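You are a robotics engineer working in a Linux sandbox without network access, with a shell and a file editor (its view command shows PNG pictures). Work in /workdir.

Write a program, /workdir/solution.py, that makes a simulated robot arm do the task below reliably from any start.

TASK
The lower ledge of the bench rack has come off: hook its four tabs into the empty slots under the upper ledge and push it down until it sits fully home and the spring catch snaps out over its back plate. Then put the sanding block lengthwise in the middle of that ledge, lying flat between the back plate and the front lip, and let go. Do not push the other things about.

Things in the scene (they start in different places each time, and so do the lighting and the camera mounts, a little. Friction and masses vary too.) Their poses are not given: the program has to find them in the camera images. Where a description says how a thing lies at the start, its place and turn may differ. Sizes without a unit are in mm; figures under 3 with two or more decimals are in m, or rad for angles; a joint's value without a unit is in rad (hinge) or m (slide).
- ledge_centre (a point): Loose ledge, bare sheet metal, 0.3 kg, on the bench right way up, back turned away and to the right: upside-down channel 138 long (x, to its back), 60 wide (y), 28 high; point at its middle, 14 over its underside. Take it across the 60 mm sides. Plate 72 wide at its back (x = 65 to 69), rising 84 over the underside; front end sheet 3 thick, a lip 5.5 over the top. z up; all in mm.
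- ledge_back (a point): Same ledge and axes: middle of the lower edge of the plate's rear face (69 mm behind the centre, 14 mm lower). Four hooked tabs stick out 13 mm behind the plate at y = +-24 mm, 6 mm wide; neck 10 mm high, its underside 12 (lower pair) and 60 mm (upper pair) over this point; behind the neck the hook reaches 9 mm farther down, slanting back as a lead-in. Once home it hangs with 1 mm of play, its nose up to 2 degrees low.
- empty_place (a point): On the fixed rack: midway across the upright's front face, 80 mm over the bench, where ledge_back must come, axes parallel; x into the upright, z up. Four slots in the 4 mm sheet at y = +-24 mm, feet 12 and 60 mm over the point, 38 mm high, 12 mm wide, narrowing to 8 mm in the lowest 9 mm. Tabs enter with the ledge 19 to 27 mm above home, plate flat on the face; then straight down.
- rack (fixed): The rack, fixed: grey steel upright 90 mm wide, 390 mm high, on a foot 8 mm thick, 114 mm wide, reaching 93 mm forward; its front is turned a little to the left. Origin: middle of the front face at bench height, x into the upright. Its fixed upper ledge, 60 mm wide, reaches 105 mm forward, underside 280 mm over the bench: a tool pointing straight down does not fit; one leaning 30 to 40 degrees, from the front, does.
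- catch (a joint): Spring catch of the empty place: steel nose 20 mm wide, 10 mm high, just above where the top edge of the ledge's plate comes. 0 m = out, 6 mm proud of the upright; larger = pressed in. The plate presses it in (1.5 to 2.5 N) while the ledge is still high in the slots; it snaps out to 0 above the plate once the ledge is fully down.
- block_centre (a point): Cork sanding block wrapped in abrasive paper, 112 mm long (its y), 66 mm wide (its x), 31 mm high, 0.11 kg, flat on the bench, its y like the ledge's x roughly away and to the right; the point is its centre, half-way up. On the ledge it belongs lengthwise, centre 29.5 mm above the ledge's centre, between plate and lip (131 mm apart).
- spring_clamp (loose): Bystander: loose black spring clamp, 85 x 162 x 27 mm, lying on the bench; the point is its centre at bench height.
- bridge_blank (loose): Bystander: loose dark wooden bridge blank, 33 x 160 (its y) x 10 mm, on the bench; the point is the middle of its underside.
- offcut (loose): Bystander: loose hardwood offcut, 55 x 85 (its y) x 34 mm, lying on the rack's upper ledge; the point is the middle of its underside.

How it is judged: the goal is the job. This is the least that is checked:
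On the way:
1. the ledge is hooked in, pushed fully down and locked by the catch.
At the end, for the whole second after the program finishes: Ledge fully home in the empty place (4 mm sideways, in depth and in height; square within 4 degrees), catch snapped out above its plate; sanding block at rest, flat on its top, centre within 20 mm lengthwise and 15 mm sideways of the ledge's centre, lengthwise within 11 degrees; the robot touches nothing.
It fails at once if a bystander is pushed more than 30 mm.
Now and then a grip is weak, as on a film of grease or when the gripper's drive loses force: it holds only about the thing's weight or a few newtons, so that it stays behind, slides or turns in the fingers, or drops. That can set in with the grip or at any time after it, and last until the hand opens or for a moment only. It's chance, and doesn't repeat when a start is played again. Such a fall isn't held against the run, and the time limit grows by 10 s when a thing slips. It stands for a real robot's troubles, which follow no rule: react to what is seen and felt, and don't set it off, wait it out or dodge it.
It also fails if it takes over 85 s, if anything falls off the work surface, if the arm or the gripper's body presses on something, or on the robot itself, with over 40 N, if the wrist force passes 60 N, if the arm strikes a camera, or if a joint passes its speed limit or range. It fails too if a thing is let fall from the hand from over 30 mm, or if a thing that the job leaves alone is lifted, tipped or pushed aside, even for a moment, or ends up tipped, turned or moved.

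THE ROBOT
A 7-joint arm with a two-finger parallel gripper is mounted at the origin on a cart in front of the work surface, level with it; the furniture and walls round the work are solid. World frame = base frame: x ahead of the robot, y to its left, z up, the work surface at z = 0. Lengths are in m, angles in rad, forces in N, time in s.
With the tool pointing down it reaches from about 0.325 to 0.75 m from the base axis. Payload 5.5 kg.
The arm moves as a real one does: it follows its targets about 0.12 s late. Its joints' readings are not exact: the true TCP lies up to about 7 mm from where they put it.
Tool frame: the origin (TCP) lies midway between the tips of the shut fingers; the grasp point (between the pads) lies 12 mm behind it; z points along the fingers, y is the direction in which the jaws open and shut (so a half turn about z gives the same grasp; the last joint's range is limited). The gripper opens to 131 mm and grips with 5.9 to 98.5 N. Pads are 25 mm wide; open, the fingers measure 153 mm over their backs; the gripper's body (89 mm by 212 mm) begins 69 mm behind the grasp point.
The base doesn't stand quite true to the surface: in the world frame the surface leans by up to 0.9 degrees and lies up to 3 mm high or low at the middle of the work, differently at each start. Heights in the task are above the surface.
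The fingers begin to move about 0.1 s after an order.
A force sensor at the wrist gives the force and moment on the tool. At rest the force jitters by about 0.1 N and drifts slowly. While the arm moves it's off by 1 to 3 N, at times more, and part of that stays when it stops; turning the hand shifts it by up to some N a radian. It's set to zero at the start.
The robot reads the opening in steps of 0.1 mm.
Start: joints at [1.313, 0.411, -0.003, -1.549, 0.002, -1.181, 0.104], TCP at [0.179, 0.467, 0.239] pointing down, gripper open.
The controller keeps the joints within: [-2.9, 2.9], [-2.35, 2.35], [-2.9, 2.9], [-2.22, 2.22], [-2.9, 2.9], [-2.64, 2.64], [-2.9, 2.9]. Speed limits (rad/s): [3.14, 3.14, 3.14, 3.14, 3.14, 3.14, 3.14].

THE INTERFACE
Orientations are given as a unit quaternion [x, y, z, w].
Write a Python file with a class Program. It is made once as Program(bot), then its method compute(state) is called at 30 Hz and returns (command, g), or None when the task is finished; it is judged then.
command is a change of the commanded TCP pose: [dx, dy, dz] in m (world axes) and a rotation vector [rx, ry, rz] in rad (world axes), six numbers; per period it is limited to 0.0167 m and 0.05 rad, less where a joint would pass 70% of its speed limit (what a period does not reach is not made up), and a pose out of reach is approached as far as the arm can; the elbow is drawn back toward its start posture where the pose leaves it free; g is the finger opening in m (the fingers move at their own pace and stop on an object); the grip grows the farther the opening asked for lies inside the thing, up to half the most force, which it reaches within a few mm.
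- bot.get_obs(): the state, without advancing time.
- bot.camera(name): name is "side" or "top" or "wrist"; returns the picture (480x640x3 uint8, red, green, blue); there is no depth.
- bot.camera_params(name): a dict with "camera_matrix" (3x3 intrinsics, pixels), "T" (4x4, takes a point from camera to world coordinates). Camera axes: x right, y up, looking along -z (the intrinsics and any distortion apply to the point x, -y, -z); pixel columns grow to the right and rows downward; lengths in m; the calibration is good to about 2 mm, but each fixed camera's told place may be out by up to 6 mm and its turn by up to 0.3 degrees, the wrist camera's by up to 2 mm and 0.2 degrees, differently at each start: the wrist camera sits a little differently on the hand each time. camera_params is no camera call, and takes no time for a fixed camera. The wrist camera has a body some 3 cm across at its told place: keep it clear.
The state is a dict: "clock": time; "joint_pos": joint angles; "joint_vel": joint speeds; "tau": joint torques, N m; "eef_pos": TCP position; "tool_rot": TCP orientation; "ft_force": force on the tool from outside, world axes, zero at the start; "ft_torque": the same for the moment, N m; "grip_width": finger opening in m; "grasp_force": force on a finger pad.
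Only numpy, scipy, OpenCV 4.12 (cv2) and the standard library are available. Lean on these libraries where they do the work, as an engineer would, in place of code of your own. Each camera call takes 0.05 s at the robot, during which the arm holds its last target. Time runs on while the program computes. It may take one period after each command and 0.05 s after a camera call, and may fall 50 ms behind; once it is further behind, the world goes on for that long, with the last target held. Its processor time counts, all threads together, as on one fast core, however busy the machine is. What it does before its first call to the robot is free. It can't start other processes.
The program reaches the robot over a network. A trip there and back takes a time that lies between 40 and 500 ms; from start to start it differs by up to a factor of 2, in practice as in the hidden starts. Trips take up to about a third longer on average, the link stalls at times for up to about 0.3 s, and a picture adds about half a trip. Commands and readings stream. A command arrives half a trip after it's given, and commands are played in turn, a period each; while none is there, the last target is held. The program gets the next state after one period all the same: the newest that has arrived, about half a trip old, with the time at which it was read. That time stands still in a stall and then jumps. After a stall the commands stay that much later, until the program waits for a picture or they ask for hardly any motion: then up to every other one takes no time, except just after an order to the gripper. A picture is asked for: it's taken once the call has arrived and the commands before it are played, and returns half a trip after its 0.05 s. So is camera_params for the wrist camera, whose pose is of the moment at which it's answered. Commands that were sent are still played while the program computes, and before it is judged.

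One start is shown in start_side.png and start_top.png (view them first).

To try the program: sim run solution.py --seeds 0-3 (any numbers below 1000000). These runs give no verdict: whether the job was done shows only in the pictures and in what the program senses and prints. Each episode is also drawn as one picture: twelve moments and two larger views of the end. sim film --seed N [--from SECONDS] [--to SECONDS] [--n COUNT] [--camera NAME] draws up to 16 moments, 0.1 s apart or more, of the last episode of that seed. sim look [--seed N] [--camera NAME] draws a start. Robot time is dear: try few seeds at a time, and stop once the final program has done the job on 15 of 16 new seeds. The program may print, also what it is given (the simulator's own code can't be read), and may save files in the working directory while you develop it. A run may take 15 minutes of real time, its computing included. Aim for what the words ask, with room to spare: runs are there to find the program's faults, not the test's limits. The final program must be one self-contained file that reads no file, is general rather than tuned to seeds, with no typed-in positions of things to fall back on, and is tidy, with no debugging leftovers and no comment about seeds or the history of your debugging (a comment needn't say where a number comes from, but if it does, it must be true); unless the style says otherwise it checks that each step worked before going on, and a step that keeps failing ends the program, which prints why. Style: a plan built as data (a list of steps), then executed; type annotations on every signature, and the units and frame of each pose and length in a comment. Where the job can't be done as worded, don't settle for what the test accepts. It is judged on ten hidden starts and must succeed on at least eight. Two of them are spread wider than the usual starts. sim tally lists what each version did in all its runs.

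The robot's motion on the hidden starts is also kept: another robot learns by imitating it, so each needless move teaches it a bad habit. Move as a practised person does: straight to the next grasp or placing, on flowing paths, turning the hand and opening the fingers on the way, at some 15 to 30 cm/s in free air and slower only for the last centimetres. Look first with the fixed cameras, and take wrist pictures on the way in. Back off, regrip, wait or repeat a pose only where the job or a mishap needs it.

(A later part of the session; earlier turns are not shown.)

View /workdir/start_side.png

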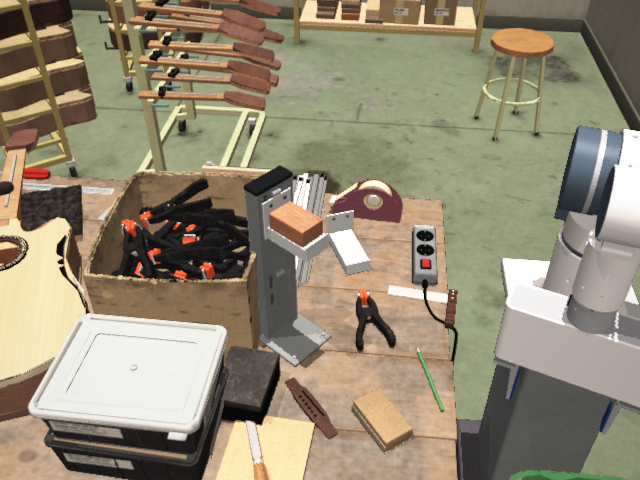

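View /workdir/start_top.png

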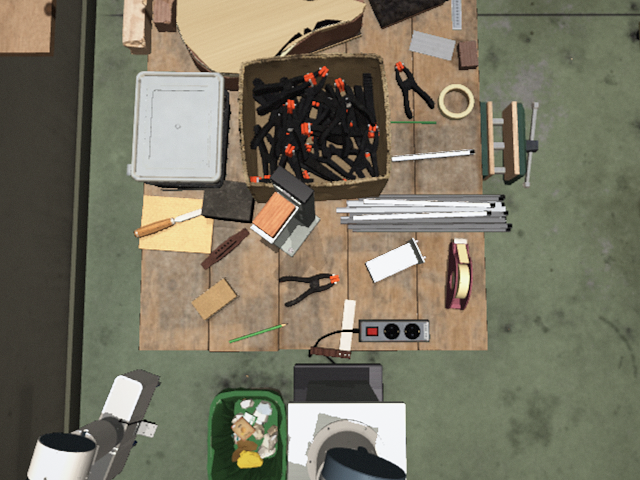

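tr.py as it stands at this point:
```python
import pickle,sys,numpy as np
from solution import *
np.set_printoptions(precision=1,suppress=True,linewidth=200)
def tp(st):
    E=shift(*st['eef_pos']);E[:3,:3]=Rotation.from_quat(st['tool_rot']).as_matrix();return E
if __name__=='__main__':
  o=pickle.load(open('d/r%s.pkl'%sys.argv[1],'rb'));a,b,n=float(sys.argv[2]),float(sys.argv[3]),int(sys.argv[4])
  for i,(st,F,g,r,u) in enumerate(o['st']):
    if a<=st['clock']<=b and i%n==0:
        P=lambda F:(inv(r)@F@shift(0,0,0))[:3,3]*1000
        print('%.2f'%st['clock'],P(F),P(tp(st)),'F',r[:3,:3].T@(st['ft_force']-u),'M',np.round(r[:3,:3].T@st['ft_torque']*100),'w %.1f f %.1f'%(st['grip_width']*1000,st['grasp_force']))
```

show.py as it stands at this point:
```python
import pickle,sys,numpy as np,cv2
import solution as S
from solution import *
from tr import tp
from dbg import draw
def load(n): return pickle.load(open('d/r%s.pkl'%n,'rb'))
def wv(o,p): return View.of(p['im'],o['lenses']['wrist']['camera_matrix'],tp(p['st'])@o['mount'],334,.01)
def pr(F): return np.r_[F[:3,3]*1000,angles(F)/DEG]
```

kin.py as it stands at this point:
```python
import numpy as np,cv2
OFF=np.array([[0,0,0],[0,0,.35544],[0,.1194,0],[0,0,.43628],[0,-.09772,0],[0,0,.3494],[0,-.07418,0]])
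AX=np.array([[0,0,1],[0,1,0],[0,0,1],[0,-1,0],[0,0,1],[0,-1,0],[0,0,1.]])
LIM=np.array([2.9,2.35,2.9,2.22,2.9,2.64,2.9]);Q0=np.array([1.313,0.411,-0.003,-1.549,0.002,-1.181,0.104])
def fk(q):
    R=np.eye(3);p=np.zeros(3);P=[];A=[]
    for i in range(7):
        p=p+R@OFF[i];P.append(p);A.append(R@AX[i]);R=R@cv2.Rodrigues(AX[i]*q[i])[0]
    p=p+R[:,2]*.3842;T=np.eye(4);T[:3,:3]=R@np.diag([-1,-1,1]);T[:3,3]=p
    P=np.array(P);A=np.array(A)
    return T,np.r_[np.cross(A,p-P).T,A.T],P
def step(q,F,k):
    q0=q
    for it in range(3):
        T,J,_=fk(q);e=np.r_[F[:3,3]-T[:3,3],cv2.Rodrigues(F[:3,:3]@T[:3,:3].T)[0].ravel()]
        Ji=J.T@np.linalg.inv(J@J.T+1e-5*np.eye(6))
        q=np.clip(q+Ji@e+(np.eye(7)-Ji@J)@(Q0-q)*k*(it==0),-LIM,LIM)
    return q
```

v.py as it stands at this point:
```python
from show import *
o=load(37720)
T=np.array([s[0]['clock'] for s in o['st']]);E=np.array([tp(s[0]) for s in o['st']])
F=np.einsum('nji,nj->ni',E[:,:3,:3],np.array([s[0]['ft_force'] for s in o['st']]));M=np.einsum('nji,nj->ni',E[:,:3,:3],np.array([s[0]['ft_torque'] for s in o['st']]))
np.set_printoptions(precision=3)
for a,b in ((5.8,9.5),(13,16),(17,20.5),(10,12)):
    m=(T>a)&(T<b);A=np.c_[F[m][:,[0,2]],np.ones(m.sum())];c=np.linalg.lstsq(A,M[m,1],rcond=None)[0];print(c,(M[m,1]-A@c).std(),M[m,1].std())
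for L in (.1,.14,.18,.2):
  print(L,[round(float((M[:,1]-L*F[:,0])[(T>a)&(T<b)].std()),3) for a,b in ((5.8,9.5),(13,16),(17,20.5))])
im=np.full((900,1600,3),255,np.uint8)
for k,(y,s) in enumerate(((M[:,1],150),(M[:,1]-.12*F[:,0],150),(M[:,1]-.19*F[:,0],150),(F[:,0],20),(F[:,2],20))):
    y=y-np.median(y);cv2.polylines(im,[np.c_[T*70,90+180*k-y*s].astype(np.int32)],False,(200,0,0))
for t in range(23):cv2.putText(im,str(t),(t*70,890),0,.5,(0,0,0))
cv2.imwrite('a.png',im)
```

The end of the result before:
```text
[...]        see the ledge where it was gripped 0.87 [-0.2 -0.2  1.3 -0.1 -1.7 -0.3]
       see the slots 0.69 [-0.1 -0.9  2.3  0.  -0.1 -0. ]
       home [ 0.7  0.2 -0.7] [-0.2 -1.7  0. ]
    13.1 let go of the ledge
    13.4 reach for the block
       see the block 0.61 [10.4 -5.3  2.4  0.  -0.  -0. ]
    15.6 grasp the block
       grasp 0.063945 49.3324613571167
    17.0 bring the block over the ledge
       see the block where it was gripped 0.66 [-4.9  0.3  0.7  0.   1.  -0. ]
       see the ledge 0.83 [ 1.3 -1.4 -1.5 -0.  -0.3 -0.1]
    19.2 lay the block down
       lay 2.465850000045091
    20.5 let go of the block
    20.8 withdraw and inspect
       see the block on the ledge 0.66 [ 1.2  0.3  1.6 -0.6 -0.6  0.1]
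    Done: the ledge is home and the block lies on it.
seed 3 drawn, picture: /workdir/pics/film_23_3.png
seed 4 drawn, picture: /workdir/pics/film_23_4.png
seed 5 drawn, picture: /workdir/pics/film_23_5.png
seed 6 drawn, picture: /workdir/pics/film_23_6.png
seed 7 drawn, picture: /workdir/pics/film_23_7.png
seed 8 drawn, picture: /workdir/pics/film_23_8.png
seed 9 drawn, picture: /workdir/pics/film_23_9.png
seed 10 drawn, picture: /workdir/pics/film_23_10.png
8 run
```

```bash
cd /workdir; python3 tr.py 49010 8.2 11.4 3; cat > v.py <<'E'
from show import *
import kin
np.set_printoptions(precision=1)
for n in (4617,68632,22039,23556,49010,10476,63060):
    o=load(n);print(n)
    for p in o['pics']:
        if p['cam']=='wrist':
            T,J,_=kin.fk(p['st']['joint_pos']);R=p['rack'][:3,:3].T;i=p['i']
            print('  %.2f'%p['st']['clock'],R@(J@p['st']['joint_vel'])[:3]*1e3,[ ('%.2f'%o['st'][k][0]['clock'],(R@(o['st'][k][0]['eef_pos']-p['st']['eef_pos'])*1e3).round(1).tolist()) for k in (i-1,i+1,i+4) if k<len(o['st'])])
E
python3 v.py; sim film --seed 3 --from 16.8 --to 31 --n 16 --camera wrist
```

```bash
cd /workdir; python3 tr.py 4617 16.8 18.3 2;python3 tr.py 4617 23.5 31 6; ls -t pics | head -2
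```

```text
8.22 [-148.3   -3.7  116. ] [-157.2  -48.8  116.7] F [-1.3  0.9 -4.1] M [  3. 130.  -1.] w 59.9 f 49.0
8.32 [-147.6   -0.6  116. ] [-152.6  -29.6  116.7] F [-0.6  3.1 -4. ] M [  9. 126.   5.] w 59.9 f 49.0
8.43 [-147.5   -0.   116. ] [-149.4  -15.1  116.6] F [-1.3  3.3 -4.4] M [ 12. 126.  10.] w 59.9 f 49.0
8.53 [-147.5   -0.   116. ] [-147.5   -7.   116.5] F [-1.5  2.5 -3.9] M [  9. 126.   7.] w 59.9 f 49.0
8.62 [-147.5   -0.   116. ] [-147.    -4.   115.6] F [-1.2  2.3 -3.6] M [  4. 128.   3.] w 59.9 f 49.0
9.04 [-147.    -2.7  120.5] [-147.9   -4.1  121. ] F [ 0.3 -1.1 -0.3] M [ -2. 129.  -2.] w 59.9 f 49.0
9.13 [-141.2   -1.9  119.3] [-147.9   -4.4  121. ] F [ 0.5 -1.1 -0.3] M [  1. 128.   0.] w 59.9 f 49.0
9.23 [-131.9   -0.7  117.4] [-147.8   -4.6  120.9] F [-0.1 -1.4 -0.4] M [ -2. 132.  -3.] w 59.9 f 49.0
9.34 [-123.9    0.2  116. ] [-145.8   -3.2  120.5] F [-1.  -0.9 -0. ] M [  2. 136.   3.] w 59.9 f 49.0
9.43 [-119.3    0.5  115.5] [-140.1   -3.7  119. ] F [-1.3 -1.3 -1.1] M [ -0. 141.   0.] w 59.9 f 49.0
9.53 [-116.3    0.5  115.5] [-130.4   -4.3  118.2] F [-0.6 -1.8 -0.7] M [-10. 128.  -7.] w 59.9 f 49.0
9.63 [-113.3    0.5  115.5] [-122.1   -1.9  118.1] F [ 0.6 -0.9  0.5] M [  6. 118.   4.] w 59.9 f 49.0
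9.73 [-110.3    0.5  115.5] [-118.1   -1.3  116.7] F [ 0.4 -1.4 -0.1] M [ -0. 128.  -1.] w 59.9 f 49.0
9.83 [-107.8    0.5  115.5] [-116.4    0.1  116. ] F [-0.1 -0.8  0.1] M [  2. 133.   2.] w 59.9 f 49.0
9.93 [-106.2    0.5  115.5] [-113.7    0.8  114.9] F [-0.3 -0.7 -0. ] M [  2. 132.   2.] w 59.9 f 49.0
10.03 [-105.     0.5  115.5] [-110.5    0.5  113.7] F [-0.2 -1.4 -0.4] M [ -1. 131.  -0.] w 59.9 f 49.0
10.13 [-103.8    0.5  115.5] [-107.6    0.1  112.7] F [-0.3 -1.3 -0.6] M [  0. 134.   0.] w 59.9 f 49.0
10.23 [-102.6    0.5  115.5] [-105.8    0.9  113.5] F [ 0.1 -1.2 -0.1] M [  2. 129.   1.] w 59.9 f 49.0
10.33 [-101.4    0.5  115.5] [-104.7    2.2  114.8] F [ 0.1 -1.2 -0.3] M [ -0. 130.   1.] w 59.9 f 49.0
10.43 [-100.2    0.5  115.5] [-103.6    3.2  115.8] F [-0.1 -1.2 -0.1] M [  0. 131.   1.] w 59.9 f 49.0
10.53 [-99.    0.5 115.5] [-102.4    3.8  116.6] F [-0.9 -1.2 -0.1] M [ -1. 151.   0.] w 59.9 f 49.0
10.63 [-97.8   0.5 115.5] [-102.     3.7  116.3] F [-5.2 -0.4  0.1] M [ 13. 214.  21.] w 59.9 f 49.0
10.73 [-101.     0.5  115.5] [-101.8    3.6  115.8] F [-10.9  -0.1   1.2] M [ 23. 297.  33.] w 59.9 f 49.0
10.84 [-101.     0.5  115.5] [-101.6    3.6  115.2] F [-17.3  -0.6   3.2] M [ 17. 376.  26.] w 59.9 f 49.0
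10.93 [-101.     0.5  115.5] [-101.6    3.4  114.9] F [-16.3   0.7   2. ] M [ 37. 368.  55.] w 59.9 f 49.1
4617
  3.71 [ 6.5 -8.   3.3] [('3.40', [1.1, -3.0, -1.4]), ('3.74', [0.2, -0.2, 0.1]), ('3.84', [0.6, -0.5, 0.1])]
  7.78 [ 3.4 -9.  -7.6] [('7.41', [-3.1, 2.7, 0.0]), ('7.87', [0.1, -0.3, -0.5]), ('7.97', [0.2, -0.6, -0.7])]
  12.57 [ 0.5 -3.8  0.1] [('12.27', [0.5, -0.7, 2.2]), ('12.67', [-0.3, -0.1, 0.5]), ('12.77', [-0.3, -0.1, 0.4])]
  15.52 [ 1.2 -7.7 -4.1] [('15.20', [-0.1, -0.9, 3.9]), ('15.55', [0.0, -0.3, -0.1]), ('15.65', [0.1, -1.0, -0.5])]
  18.33 [ 0.9 -5.6  1.7] [('18.02', [4.3, -0.5, -2.2]), ('18.37', [0.0, -0.0, 0.0]), ('18.47', [0.1, -0.1, 0.2])]
  20.62 [-0.  -0.2 -0. ] [('19.76', [-0.1, 0.3, -1.3]), ('20.93', [0.0, -0.0, 0.0]), ('21.03', [-0.0, 0.0, 0.0])]
  22.28 [ 1.8 -3.5 -4.1] [('21.97', [-0.3, -2.4, 2.7]), ('22.32', [0.0, -0.2, -0.1]), ('22.42', [-0.0, -0.9, -0.5])]
  26.43 [ 0.4 -9.   5.3] [('26.12', [-0.3, -4.0, -0.7]), ('26.47', [-0.0, -0.4, 0.1]), ('26.57', [0.2, -1.4, 0.1])]
  27.02 [-0.2  1.4  0.7] [('26.70', [-0.1, -0.1, -0.2]), ('27.22', [0.1, 0.1, 0.1]), ('27.32', [0.0, 0.1, 0.0])]
  28.29 [ 5.4 -7.9  9.5] [('27.98', [-4.1, 2.9, -5.7]), ('28.38', [-0.2, 0.2, 0.3]), ('28.48', [-0.0, 0.0, 0.5])]
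  32.19 [-0.5  1.3  4.7] [('31.88', [-1.8, 1.3, -4.1])]
68632
  4.23 [ 0.6 -7.9 -1.6] [('3.88', [-1.3, 0.4, -0.5]), ('4.27', [0.1, -0.2, -0.0]), ('4.37', [0.2, -0.5, -0.1])]
  8.17 [1.4 6.3 4.2] [('7.90', [0.1, -1.5, 0.5]), ('8.27', [0.0, 0.1, 0.2]), ('8.37', [0.1, 0.2, 0.3])]
  12.96 [ 1.8 -1.4 -0.6] [('12.70', [-0.4, 0.1, 1.1]), ('13.05', [-0.1, -0.0, 0.1]), ('13.15', [-0.0, -0.0, 0.1])]
  15.62 [ 4.8 -0.8  9.3] [('15.35', [-1.6, -0.9, 3.4]), ('15.65', [0.1, -0.1, 0.3]), ('15.75', [0.3, -0.3, 0.8])]
  19.49 [-2.7 -1.6 -3.6] [('19.22', [-2.1, 5.7, 3.1]), ('19.57', [-0.3, 0.2, -0.2]), ('19.68', [-0.5, 0.8, -0.1])]
  22.47 [ 1.3 -1.2  1.5] [('22.21', [-0.2, 0.2, -0.5])]
22039
  3.61 [ 9.5 -9.2  7.2] [('3.35', [1.7, -3.2, -2.0]), ('3.64', [0.3, -0.3, 0.2]), ('3.74', [0.8, -0.7, 0.3])]
  7.37 [ 3.8 -0.7  2.3] [('7.11', [-1.4, -0.1, -1.2]), ('7.47', [0.2, -0.1, 0.2]), ('7.57', [0.3, -0.0, 0.2])]
  12.69 [-0.7  0.1  0. ] [('12.44', [-0.0, -0.2, 0.5]), ('12.79', [-0.0, 0.0, 0.0]), ('12.89', [-0.0, -0.0, 0.0])]
  15.59 [ -1.9   1.6 -12.4] [('15.33', [0.6, -1.6, 3.8]), ('15.62', [-0.0, -0.0, -0.3]), ('15.72', [0.1, -0.5, -0.7])]
  19.99 [ 2.7 -8.  10.5] [('19.60', [-1.5, -7.1, 1.0]), ('20.07', [0.2, -0.8, 0.3]), ('20.15', [0.5, -1.5, 0.4])]
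  23.85 [1.8 4.  3. ] [('23.40', [5.9, -4.3, -6.4])]
23556
  3.56 [ 8.  -9.   5.6] [('3.29', [0.6, -2.0, -0.2]), ('3.59', [0.2, -0.2, 0.1]), ('3.69', [0.5, -0.6, 0.2])]
  7.00 [2.1 0.9 1.7] [('6.72', [-2.1, -0.3, -1.9]), ('7.10', [0.0, -0.3, -0.1]), ('7.20', [0.0, -0.3, -0.1])]
  12.97 [-1.2  0.   0.3] [('12.47', [-0.1, -1.0, 1.4]), ('13.07', [0.0, -0.0, 0.0]), ('13.17', [0.0, -0.0, 0.0])]
  16.00 [-0.4 -2.3 -7.8] [('15.67', [-0.3, -0.5, 5.7]), ('16.03', [0.0, 0.0, -0.1]), ('16.13', [0.2, -0.1, -0.2])]
  20.17 [ 0.8 -2.9 10.2] [('19.90', [-0.0, -3.3, 0.6]), ('20.25', [0.2, -0.9, 0.4]), ('20.35', [0.4, -1.6, 0.6])]
  23.16 [-10.4   8.6  -8.4] [('22.88', [0.7, -0.2, -1.1])]
49010
  4.62 [ 2.2 -0.7 -0. ] [('4.12', [-16.7, 12.8, 1.9]), ('4.67', [0.1, -0.1, -0.0]), ('4.76', [0.2, -0.4, -0.0])]
  8.91 [-1.1  3.5 10.9] [('8.62', [0.2, -4.0, -0.2]), ('9.00', [0.1, -0.9, 0.4]), ('9.10', [0.2, -1.6, 0.4])]
  11.28 [-12.2  10.4  -5. ] [('10.97', [-1.5, 3.0, -1.6]), ('11.54', [-0.4, -0.2, -0.5]), ('11.64', [-0.4, -0.3, -0.5])]
  12.66 [ 6.1 -1.1  5.9] [('12.38', [-2.2, 1.2, -3.1]), ('12.75', [0.3, -0.3, 0.0]), ('12.85', [-0.4, -0.1, -1.0])]
  18.48 [ 0.5 -0.7  0.4] [('18.15', [-0.1, -0.2, 0.5]), ('18.57', [-0.0, -0.0, -0.0]), ('18.67', [-0.0, -0.0, -0.0])]
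  20.76 [ 7.7 -5.9  6.6] [('20.47', [1.2, -1.3, 3.9]), ('20.79', [0.2, -0.2, 0.2]), ('20.89', [0.5, -0.2, 0.9])]
  24.25 [  1.5 -15.  -14.8] [('23.96', [-3.4, 1.8, 0.5]), ('24.28', [0.1, -0.4, -0.4]), ('24.38', [0.2, -0.8, -1.0])]
  24.80 [-1.   8.6  2.3] [('24.52', [0.8, -0.2, 0.3]), ('24.99', [-0.0, 0.7, 0.3]), ('25.09', [-0.0, 0.8, 0.3])]
  25.54 [ 0.6 -0.3  0.4] [('25.26', [0.2, -0.2, 0.2]), ('25.74', [0.0, 0.0, 0.0]), ('25.84', [0.0, -0.0, 0.0])]
  26.31 [-1.7  0.7 -0.9] [('26.01', [-0.0, -0.2, 0.0]), ('26.51', [0.0, -0.0, 0.0]), ('26.61', [0.0, -0.0, 0.0])]
  27.06 [-0.4  0.6 -0.2] [('26.77', [-0.0, -0.2, 0.0]), ('27.25', [0.0, -0.0, 0.0]), ('27.36', [0.0, -0.0, 0.0])]
10476
  4.00 [ 3.4 -4.7  2.1] [('3.73', [-1.0, 0.1, 0.1]), ('4.03', [0.1, -0.2, 0.0]), ('4.13', [0.4, -0.8, -0.0])]
  7.87 [ 0.3  2.6 -4.3] [('7.60', [-0.3, -1.7, 1.4]), ('7.96', [0.1, 0.0, -0.1]), ('8.06', [0.1, -0.0, -0.1])]
  13.06 [ 0.8 -0.9  1.7] [('12.79', [0.0, -0.3, 1.2]), ('13.15', [0.0, -0.0, 0.0]), ('13.25', [0.0, -0.0, 0.0])]
  15.48 [ 2.8 -5.7  3.4] [('15.22', [-1.0, -2.2, 1.7]), ('15.52', [0.0, -0.2, 0.1]), ('15.62', [-0.1, -0.5, 0.1])]
  19.01 [-3.  -8.  -8.6] [('18.74', [-2.7, 5.6, 3.7]), ('19.10', [-0.3, 0.1, -0.4]), ('19.20', [-0.6, 0.7, -0.4])]
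  21.96 [ 4.2 -2.8  3.4] [('21.70', [-0.3, 0.7, -0.5])]
63060
  4.00 [-0.5 -1.4 -3.3] [('3.73', [-1.2, -0.1, 0.3]), ('4.03', [0.0, -0.0, -0.1]), ('4.12', [0.2, -0.5, -0.3])]
  7.91 [ 0.1 13.2  8.6] [('7.63', [-0.2, -1.8, 1.6]), ('7.99', [0.2, 0.7, 0.8]), ('8.10', [0.2, 0.0, 1.1])]
  13.10 [ 1.2 -2.6  0.4] [('12.83', [0.1, -0.1, 1.2]), ('13.19', [-0.0, -0.0, 0.0]), ('13.29', [0.0, -0.0, -0.0])]
  15.56 [  5.4 -10.    1.6] [('15.29', [0.5, -2.6, 1.3]), ('15.60', [0.1, -0.3, 0.0]), ('15.70', [0.1, -0.7, -0.0])]
  19.17 [ 1.3 15.   2.7] [('18.90', [-2.4, 4.9, 3.0]), ('19.25', [-0.1, 1.3, 0.2]), ('19.35', [-0.3, 1.9, 0.3])]
  22.12 [ 0.5 -0.9  0.6] [('21.85', [-0.1, 1.5, -0.0])]
picture: /workdir/pics/part_1_3.png
```

```text
16.82 [  -0.2 -236.7   11.2] [  -0.3 -238.8   10.6] F [-0.3  0.1  2.6] M [23. 67. -1.] w 86.0 f 0.0
16.88 [  -0.2 -236.7   11.2] [  -0.2 -238.4   10.5] F [-0.4  0.3  2.6] M [22. 65. -1.] w 86.0 f 0.0
16.94 [  -0.2 -236.7   11.2] [  -0.1 -238.    10.5] F [-0.7  0.6  3. ] M [23. 66. -0.] w 83.4 f 0.0
17.02 [  -0.2 -236.7   11.2] [   0.1 -237.5   10.5] F [0.1 1.3 2.9] M [32. 63.  7.] w 69.7 f 0.1
17.08 [  -0.2 -236.7   11.4] [   0.1 -237.4   10.4] F [-0.6  0.3  3.4] M [11. 67. -6.] w 63.9 f 48.9
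17.15 [  -0.2 -236.7   12.1] [   0.2 -237.3   10.5] F [0.1 0.6 3.7] M [16. 52.  2.] w 63.9 f 48.9
17.22 [  -0.2 -236.7   14.8] [   0.2 -237.3   10.4] F [-1.1  1.4  7.9] M [13. 25.  5.] w 63.9 f 48.9
17.28 [  -0.1 -236.7   20.9] [  -0.  -237.4   10. ] F [0.1 0.7 3.6] M [31. 49.  5.] w 63.9 f 9.2
17.35 [  -0.  -236.7   31.5] [  -0.4 -237.8    9.9] F [-0.   0.7  3.6] M [30. 53.  3.] w 63.9 f 5.4
17.43 [  -0.4 -236.3   45.6] [  -0.7 -238.2    9.8] F [-0.2  0.8  3.6] M [34. 52.  6.] w 63.9 f 5.3
17.48 [  -2.5 -234.5   60.8] [  -1.3 -239.1    9.6] F [0.2 0.6 3. ] M [29. 53.  3.] w 63.9 f 5.3
17.55 [  -7.8 -230.5   74.3] [  -1.9 -238.6   11.1] F [-0.9  0.1 -0.3] M [26. 89. -5.] w 63.9 f 5.3
17.62 [ -16.9 -223.7   84.5] [  -1.  -237.6   19.4] F [-0.6  1.9  1. ] M [38. 78.  4.] w 63.9 f 5.3
17.68 [ -29.1 -214.6   91.9] [  -0.3 -239.    32.6] F [1.3 0.7 2.3] M [21. 70. -2.] w 63.6 f 5.2
17.75 [ -35.9 -209.5   94.9] [  -0.9 -238.7   48.1] F [ 1.2 -0.1  3. ] M [14. 62. -3.] w 51.5 f 0.0
17.82 [ -35.9 -209.5   94.9] [  -3.7 -236.2   63.5] F [0.8 0.3 3.6] M [11. 54. -2.] w 47.4 f 0.0
17.88 [ -35.9 -209.5   94.9] [ -10.2 -231.5   76.4] F [ 0.3 -1.   3.4] M [ 5. 54. -5.] w 46.3 f 0.0
17.95 [ -35.9 -209.5   94.9] [ -20.3 -223.4   85.8] F [ 0.1 -0.8  3.4] M [ 4. 58. -5.] w 46.1 f 0.0
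18.02 [ -35.9 -209.5   94.9] [ -31.2 -212.    91.6] F [-2.6  1.4  4.8] M [24. 85.  6.] w 46.0 f 0.0
23.68 [  -1.6 -243.3    4.2] [  -1.6 -244.1    4.5] F [-3.3  2.4 14.6] M [ 27. -14.  19.] w 82.2 f 5.7
23.88 [  -1.6 -243.3    5.1] [  -0.7 -243.6    4.7] F [-2.   2.  13.5] M [ 14. -33.  10.] w 63.8 f 56.8
24.08 [  -1.4 -243.3   24.5] [  -0.6 -243.6    4.7] F [-2.9  1.8 14.4] M [  0. -18.  -0.] w 63.8 f 56.7
24.28 [  -9.  -236.9   67.5] [  -2.  -243.6    5.2] F [0.7 0.4 1.1] M [18. 73. -4.] w 63.8 f 49.4
24.48 [ -43.1 -209.9   92.1] [  -3.4 -243.7   38.6] F [-0.1 -0.6  2.2] M [11. 78. -5.] w 63.8 f 49.2
24.68 [ -84.8 -177.1  109.8] [ -22.1 -227.7   77.3] F [ 2.1 -0.9  3.5] M [ 3. 73. -4.] w 63.8 f 49.2
24.88 [-126.6 -144.2  127.5] [ -63.8 -196.3   95.4] F [-0.3  1.   2.2] M [17. 89.  5.] w 63.8 f 49.2
25.08 [-158.3 -110.2  142.3] [-106.  -164.9  113. ] F [-0.2  0.9  1.1] M [ 9. 85.  1.] w 63.8 f 49.2
25.28 [-152.1  -71.7  145.9] [-146.7 -131.2  129.9] F [-0.   1.4  2.1] M [ 4. 92. -1.] w 63.8 f 49.3
25.48 [-133.8  -32.4  145.9] [-161.3  -94.1  141.2] F [-0.5 -0.1  2.3] M [-0. 94. -1.] w 63.8 f 49.2
25.68 [-121.4   -5.7  145.9] [-146.1  -56.6  144.9] F [0.5 0.  2.9] M [ 1. 84.  0.] w 63.8 f 49.3
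25.88 [-118.8   -0.1  145.9] [-128.   -20.3  144.5] F [0.1 1.1 2.4] M [ 6. 82.  5.] w 63.8 f 49.2
26.08 [-118.8   -0.   145.9] [-120.1   -5.   144.3] F [-0.4  1.2  1.4] M [ 4. 82.  4.] w 63.8 f 49.2
26.57 [-119.5   -0.4  144.7] [-119.4   -1.8  144.8] F [-0.2 -0.6 -0.4] M [-3. 85. -1.] w 63.8 f 49.2
27.22 [-119.1   -2.1  144.9] [-119.1   -2.   145. ] F [ 0.  -0.5 -0.5] M [-2. 84. -0.] w 63.8 f 49.3
27.42 [-120.6   -2.   146.9] [-119.   -2.  145.] F [-0.1 -0.5 -0.6] M [-2. 86. -0.] w 63.8 f 49.2
27.62 [-124.6   -1.6  152.7] [-118.6   -1.4  146. ] F [ 1.9 -0.6  0.2] M [-3. 74. -2.] w 63.8 f 49.3
27.82 [-126.1   -1.5  154.7] [-124.3   -0.3  147.1] F [-0.1 -1.1 -0.4] M [ -4. 105.  -1.] w 63.8 f 49.2
28.02 [-125.3   -1.9  154.5] [-129.2    0.8  150. ] F [-1.   0.5 -1. ] M [ -0. 117.   1.] w 63.8 f 49.2
28.54 [-115.7   -2.   151.4] [-125.5   -1.6  155. ] F [-0.3  0.6 -0.4] M [ -1. 112.   3.] w 63.8 f 49.2
28.74 [-99.1  -2.2 145.1] [-123.5   -0.3  156.1] F [-1.2  0.5  0.5] M [ -1. 111.   3.] w 63.8 f 49.2
28.94 [-96.6  -2.2 137.4] [-107.1   -3.   149.4] F [-0.2 -0.2 -0.4] M [ -1. 108.  -1.] w 63.8 f 49.2
29.14 [-96.5  -2.2 132.9] [-96.3  -3.3 143.9] F [-0.2  0.6  0.4] M [ -1. 101.   0.] w 63.8 f 49.3
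29.35 [-96.4  -2.2 130.5] [-97.6  -0.5 134.9] F [-0.3  0.  -0.1] M [ -2. 112.  -0.] w 63.8 f 49.2
29.54 [-96.4  -2.2 128.1] [-97.2  -0.2 132.2] F [-0.4  0.3  0.2] M [ -2. 108.   1.] w 63.8 f 49.2
29.74 [-96.3  -2.2 125.7] [-96.5  -1.9 129.6] F [-0.3  0.6  0.1] M [ -2. 109.   0.] w 63.8 f 49.2
29.94 [-96.2  -2.2 123.3] [-96.1  -2.8 127.1] F [-0.1  0.5  0.5] M [ -3. 108.  -0.] w 63.8 f 49.2
30.14 [-96.2  -2.2 122.4] [-96.   -3.  124.7] F [-0.3  0.4  0.4] M [ -2. 108.   0.] w 63.8 f 49.3
30.34 [-96.2  -2.2 122.4] [-96.   -2.8 122.7] F [-0.2  0.2 -0. ] M [ -2. 108.   0.] w 63.8 f 49.2
30.54 [-96.2  -2.2 122.4] [-96.   -2.7 122.3] F [-0.1  0.2 -0.2] M [ -1. 110.  -1.] w 63.8 f 49.2
30.74 [-96.2  -2.2 122.4] [-96.   -2.6 122. ] F [-0.3  0.3  0. ] M [ -1. 109.   0.] w 63.8 f 49.3
30.94 [-97.3  -2.2 123.5] [-95.9  -3.  121.8] F [-0.4  0.3  1.2] M [-1. 89. -0.] w 84.4 f 0.0
part_1_3.png
film_23_10.png
```

View /workdir/pics/part_1_3.png

```bash
cd /workdir; cat > v.py <<'E'
from show import *
ims=[]
for n,k in ((4617,7),(4617,9),(49010,6),(22039,4),(63060,4),(68632,4)):
    o=load(n);W=[p for p in o['pics'] if p['cam']=='wrist'];p=W[k];v=wv(o,p);E=tp(p['st']);H=[(hand_shape(.064),E)]
    f=locate(BLOCK,E@inv(p['b'][1]),spread(4,1.5,4,.5,3,.5),v,H)
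    print(f.support,pr(inv(f.frame)@E@DOWN))
    ims.append(draw(S,p['im'],v,[(BLOCK,f.frame)],H,zoom=3,crop=(220,420,80,345)))
cv2.imwrite('a.png',np.vstack([np.hstack(ims[:3]),np.hstack(ims[3:])]))
E
python3 v.py
```

View /workdir/a.png

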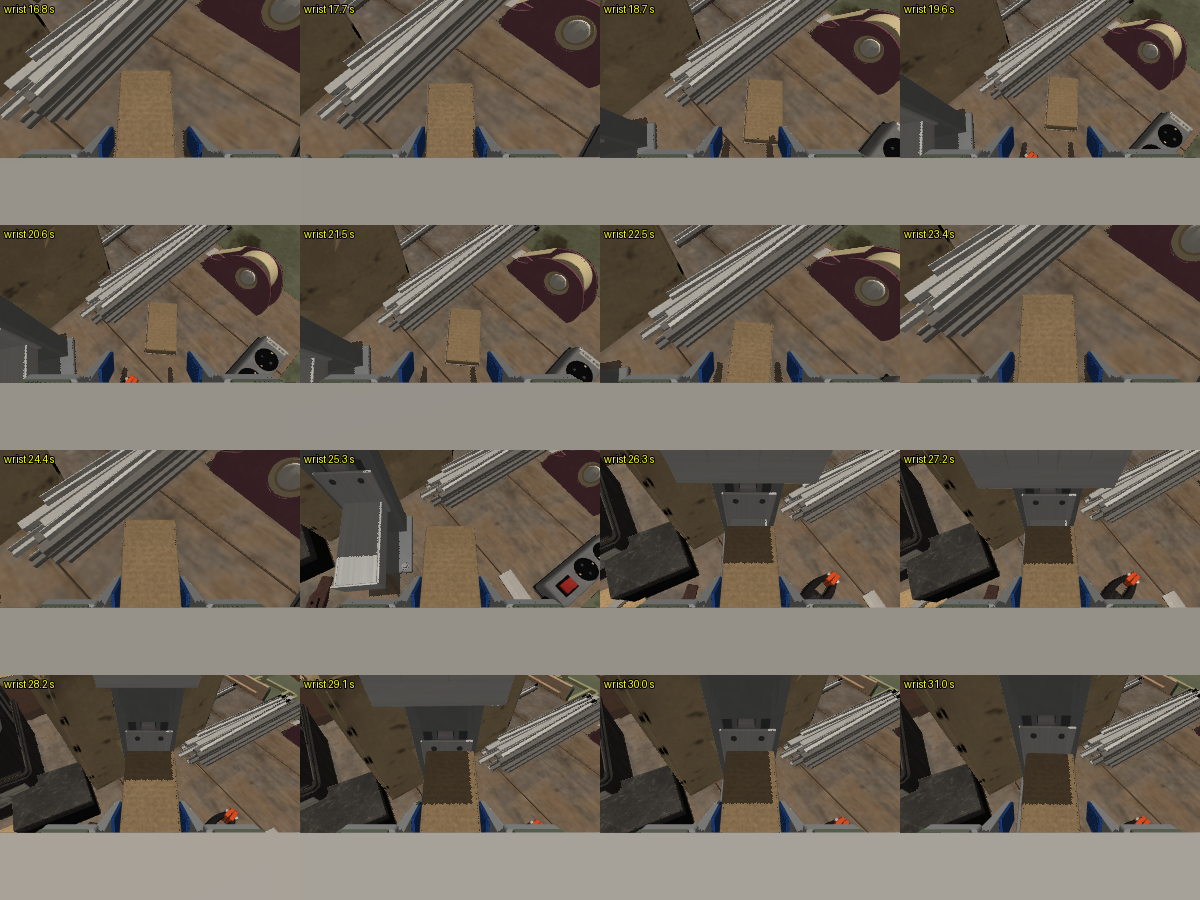

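```text
0.77614665058047 [-15.8   0.9  -1.3   0.2 -35.    0. ]
0.7254089515825085 [-28.1  -1.1   5.3  -0.2 -44.1  -0.2]
0.6552814717097503 [-18.9   0.3  -4.7  -0.6 -33.5   0.1]
0.4591507766231208 [-23.5   0.3  -7.4  -0.2 -34.4   0. ]
0.6597614836632529 [-17.5  -0.3  -3.5   0.  -36.1  -0. ]
0.5801746446350798 [-21.1   0.7  -5.4  -0.4 -35.3   0.1]
```

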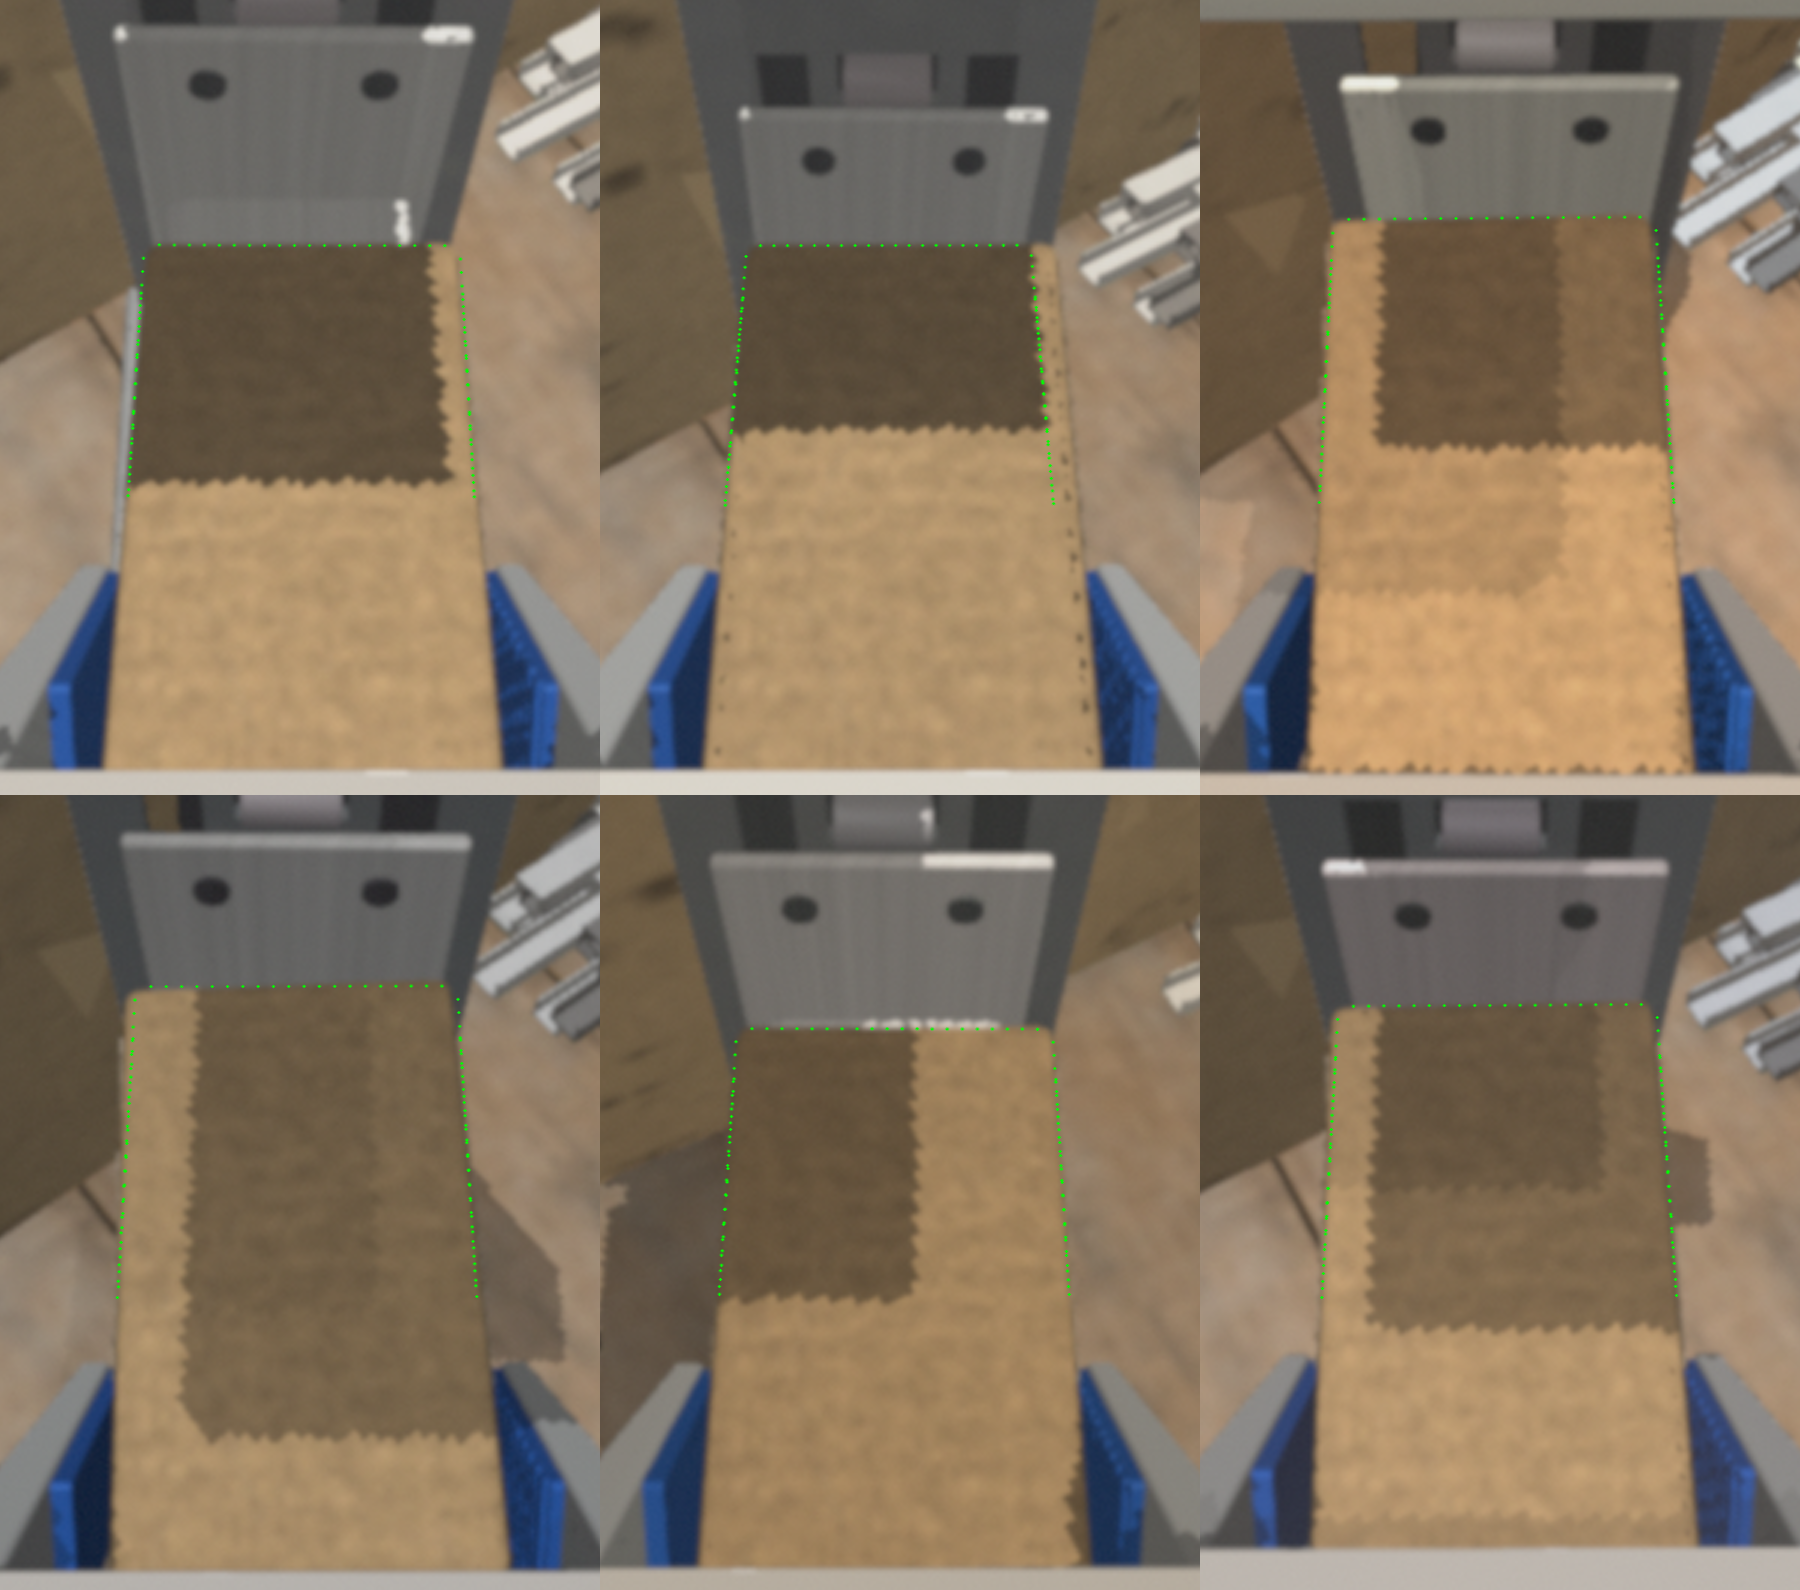

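```bash
cd /workdir; cat > v.py <<'E'
from show import *
import kin
np.set_printoptions(precision=1)
im=np.full((1400,1800,3),255,np.uint8)
cols=[(255,0,0),(0,160,0),(0,0,255),(200,160,0),(200,0,200),(0,160,220),(120,120,120)]
for r,(n,k) in enumerate(((4617,1),(68632,1),(22039,1),(23556,1),(49010,1),(10476,1),(63060,1))):
    o=load(n);p=[p for p in o['pics'] if p['cam']=='wrist'][k];S_=o['st'][p['i']-20:p['i']+75]
    rack=S_[-1][3];t=np.array([s[0]['clock'] for s in S_]);t-=p['st']['clock']-1
    q=np.array([s[0]['joint_pos'] for s in S_]);P=np.array([(inv(rack)@tp(s[0]))[:3,3] for s in S_])*1e3;G=np.array([(inv(rack)@s[1])[:3,3] for s in S_])*1e3
    y0=100+200*r
    for j in range(7):cv2.polylines(im,[np.c_[t*230,y0-np.clip((q[:,j]-p['st']['joint_pos'][j])*1200,-95,95)].astype(np.int32)],False,cols[j])
    cv2.line(im,(900,y0),(1800,y0),(0,0,0))
    for d in(-3,3):cv2.line(im,(900,y0+d*15),(1800,y0+d*15),(200,200,200))
    for j,c in((1,(0,0,255)),(2,(255,0,0))):
        cv2.polylines(im,[np.c_[900+t*230,y0-np.clip((P[:,j]-G[-1,j])*15,-95,95)].astype(np.int32)],False,c,2)
    k=np.argmax(P[:,0]>-102);cv2.line(im,(int(900+t[k]*230),y0-90),(int(900+t[k]*230),y0+90),(0,160,0))
cv2.imwrite('a.png',im)
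E
python3 v.py
```

View /workdir/a.png

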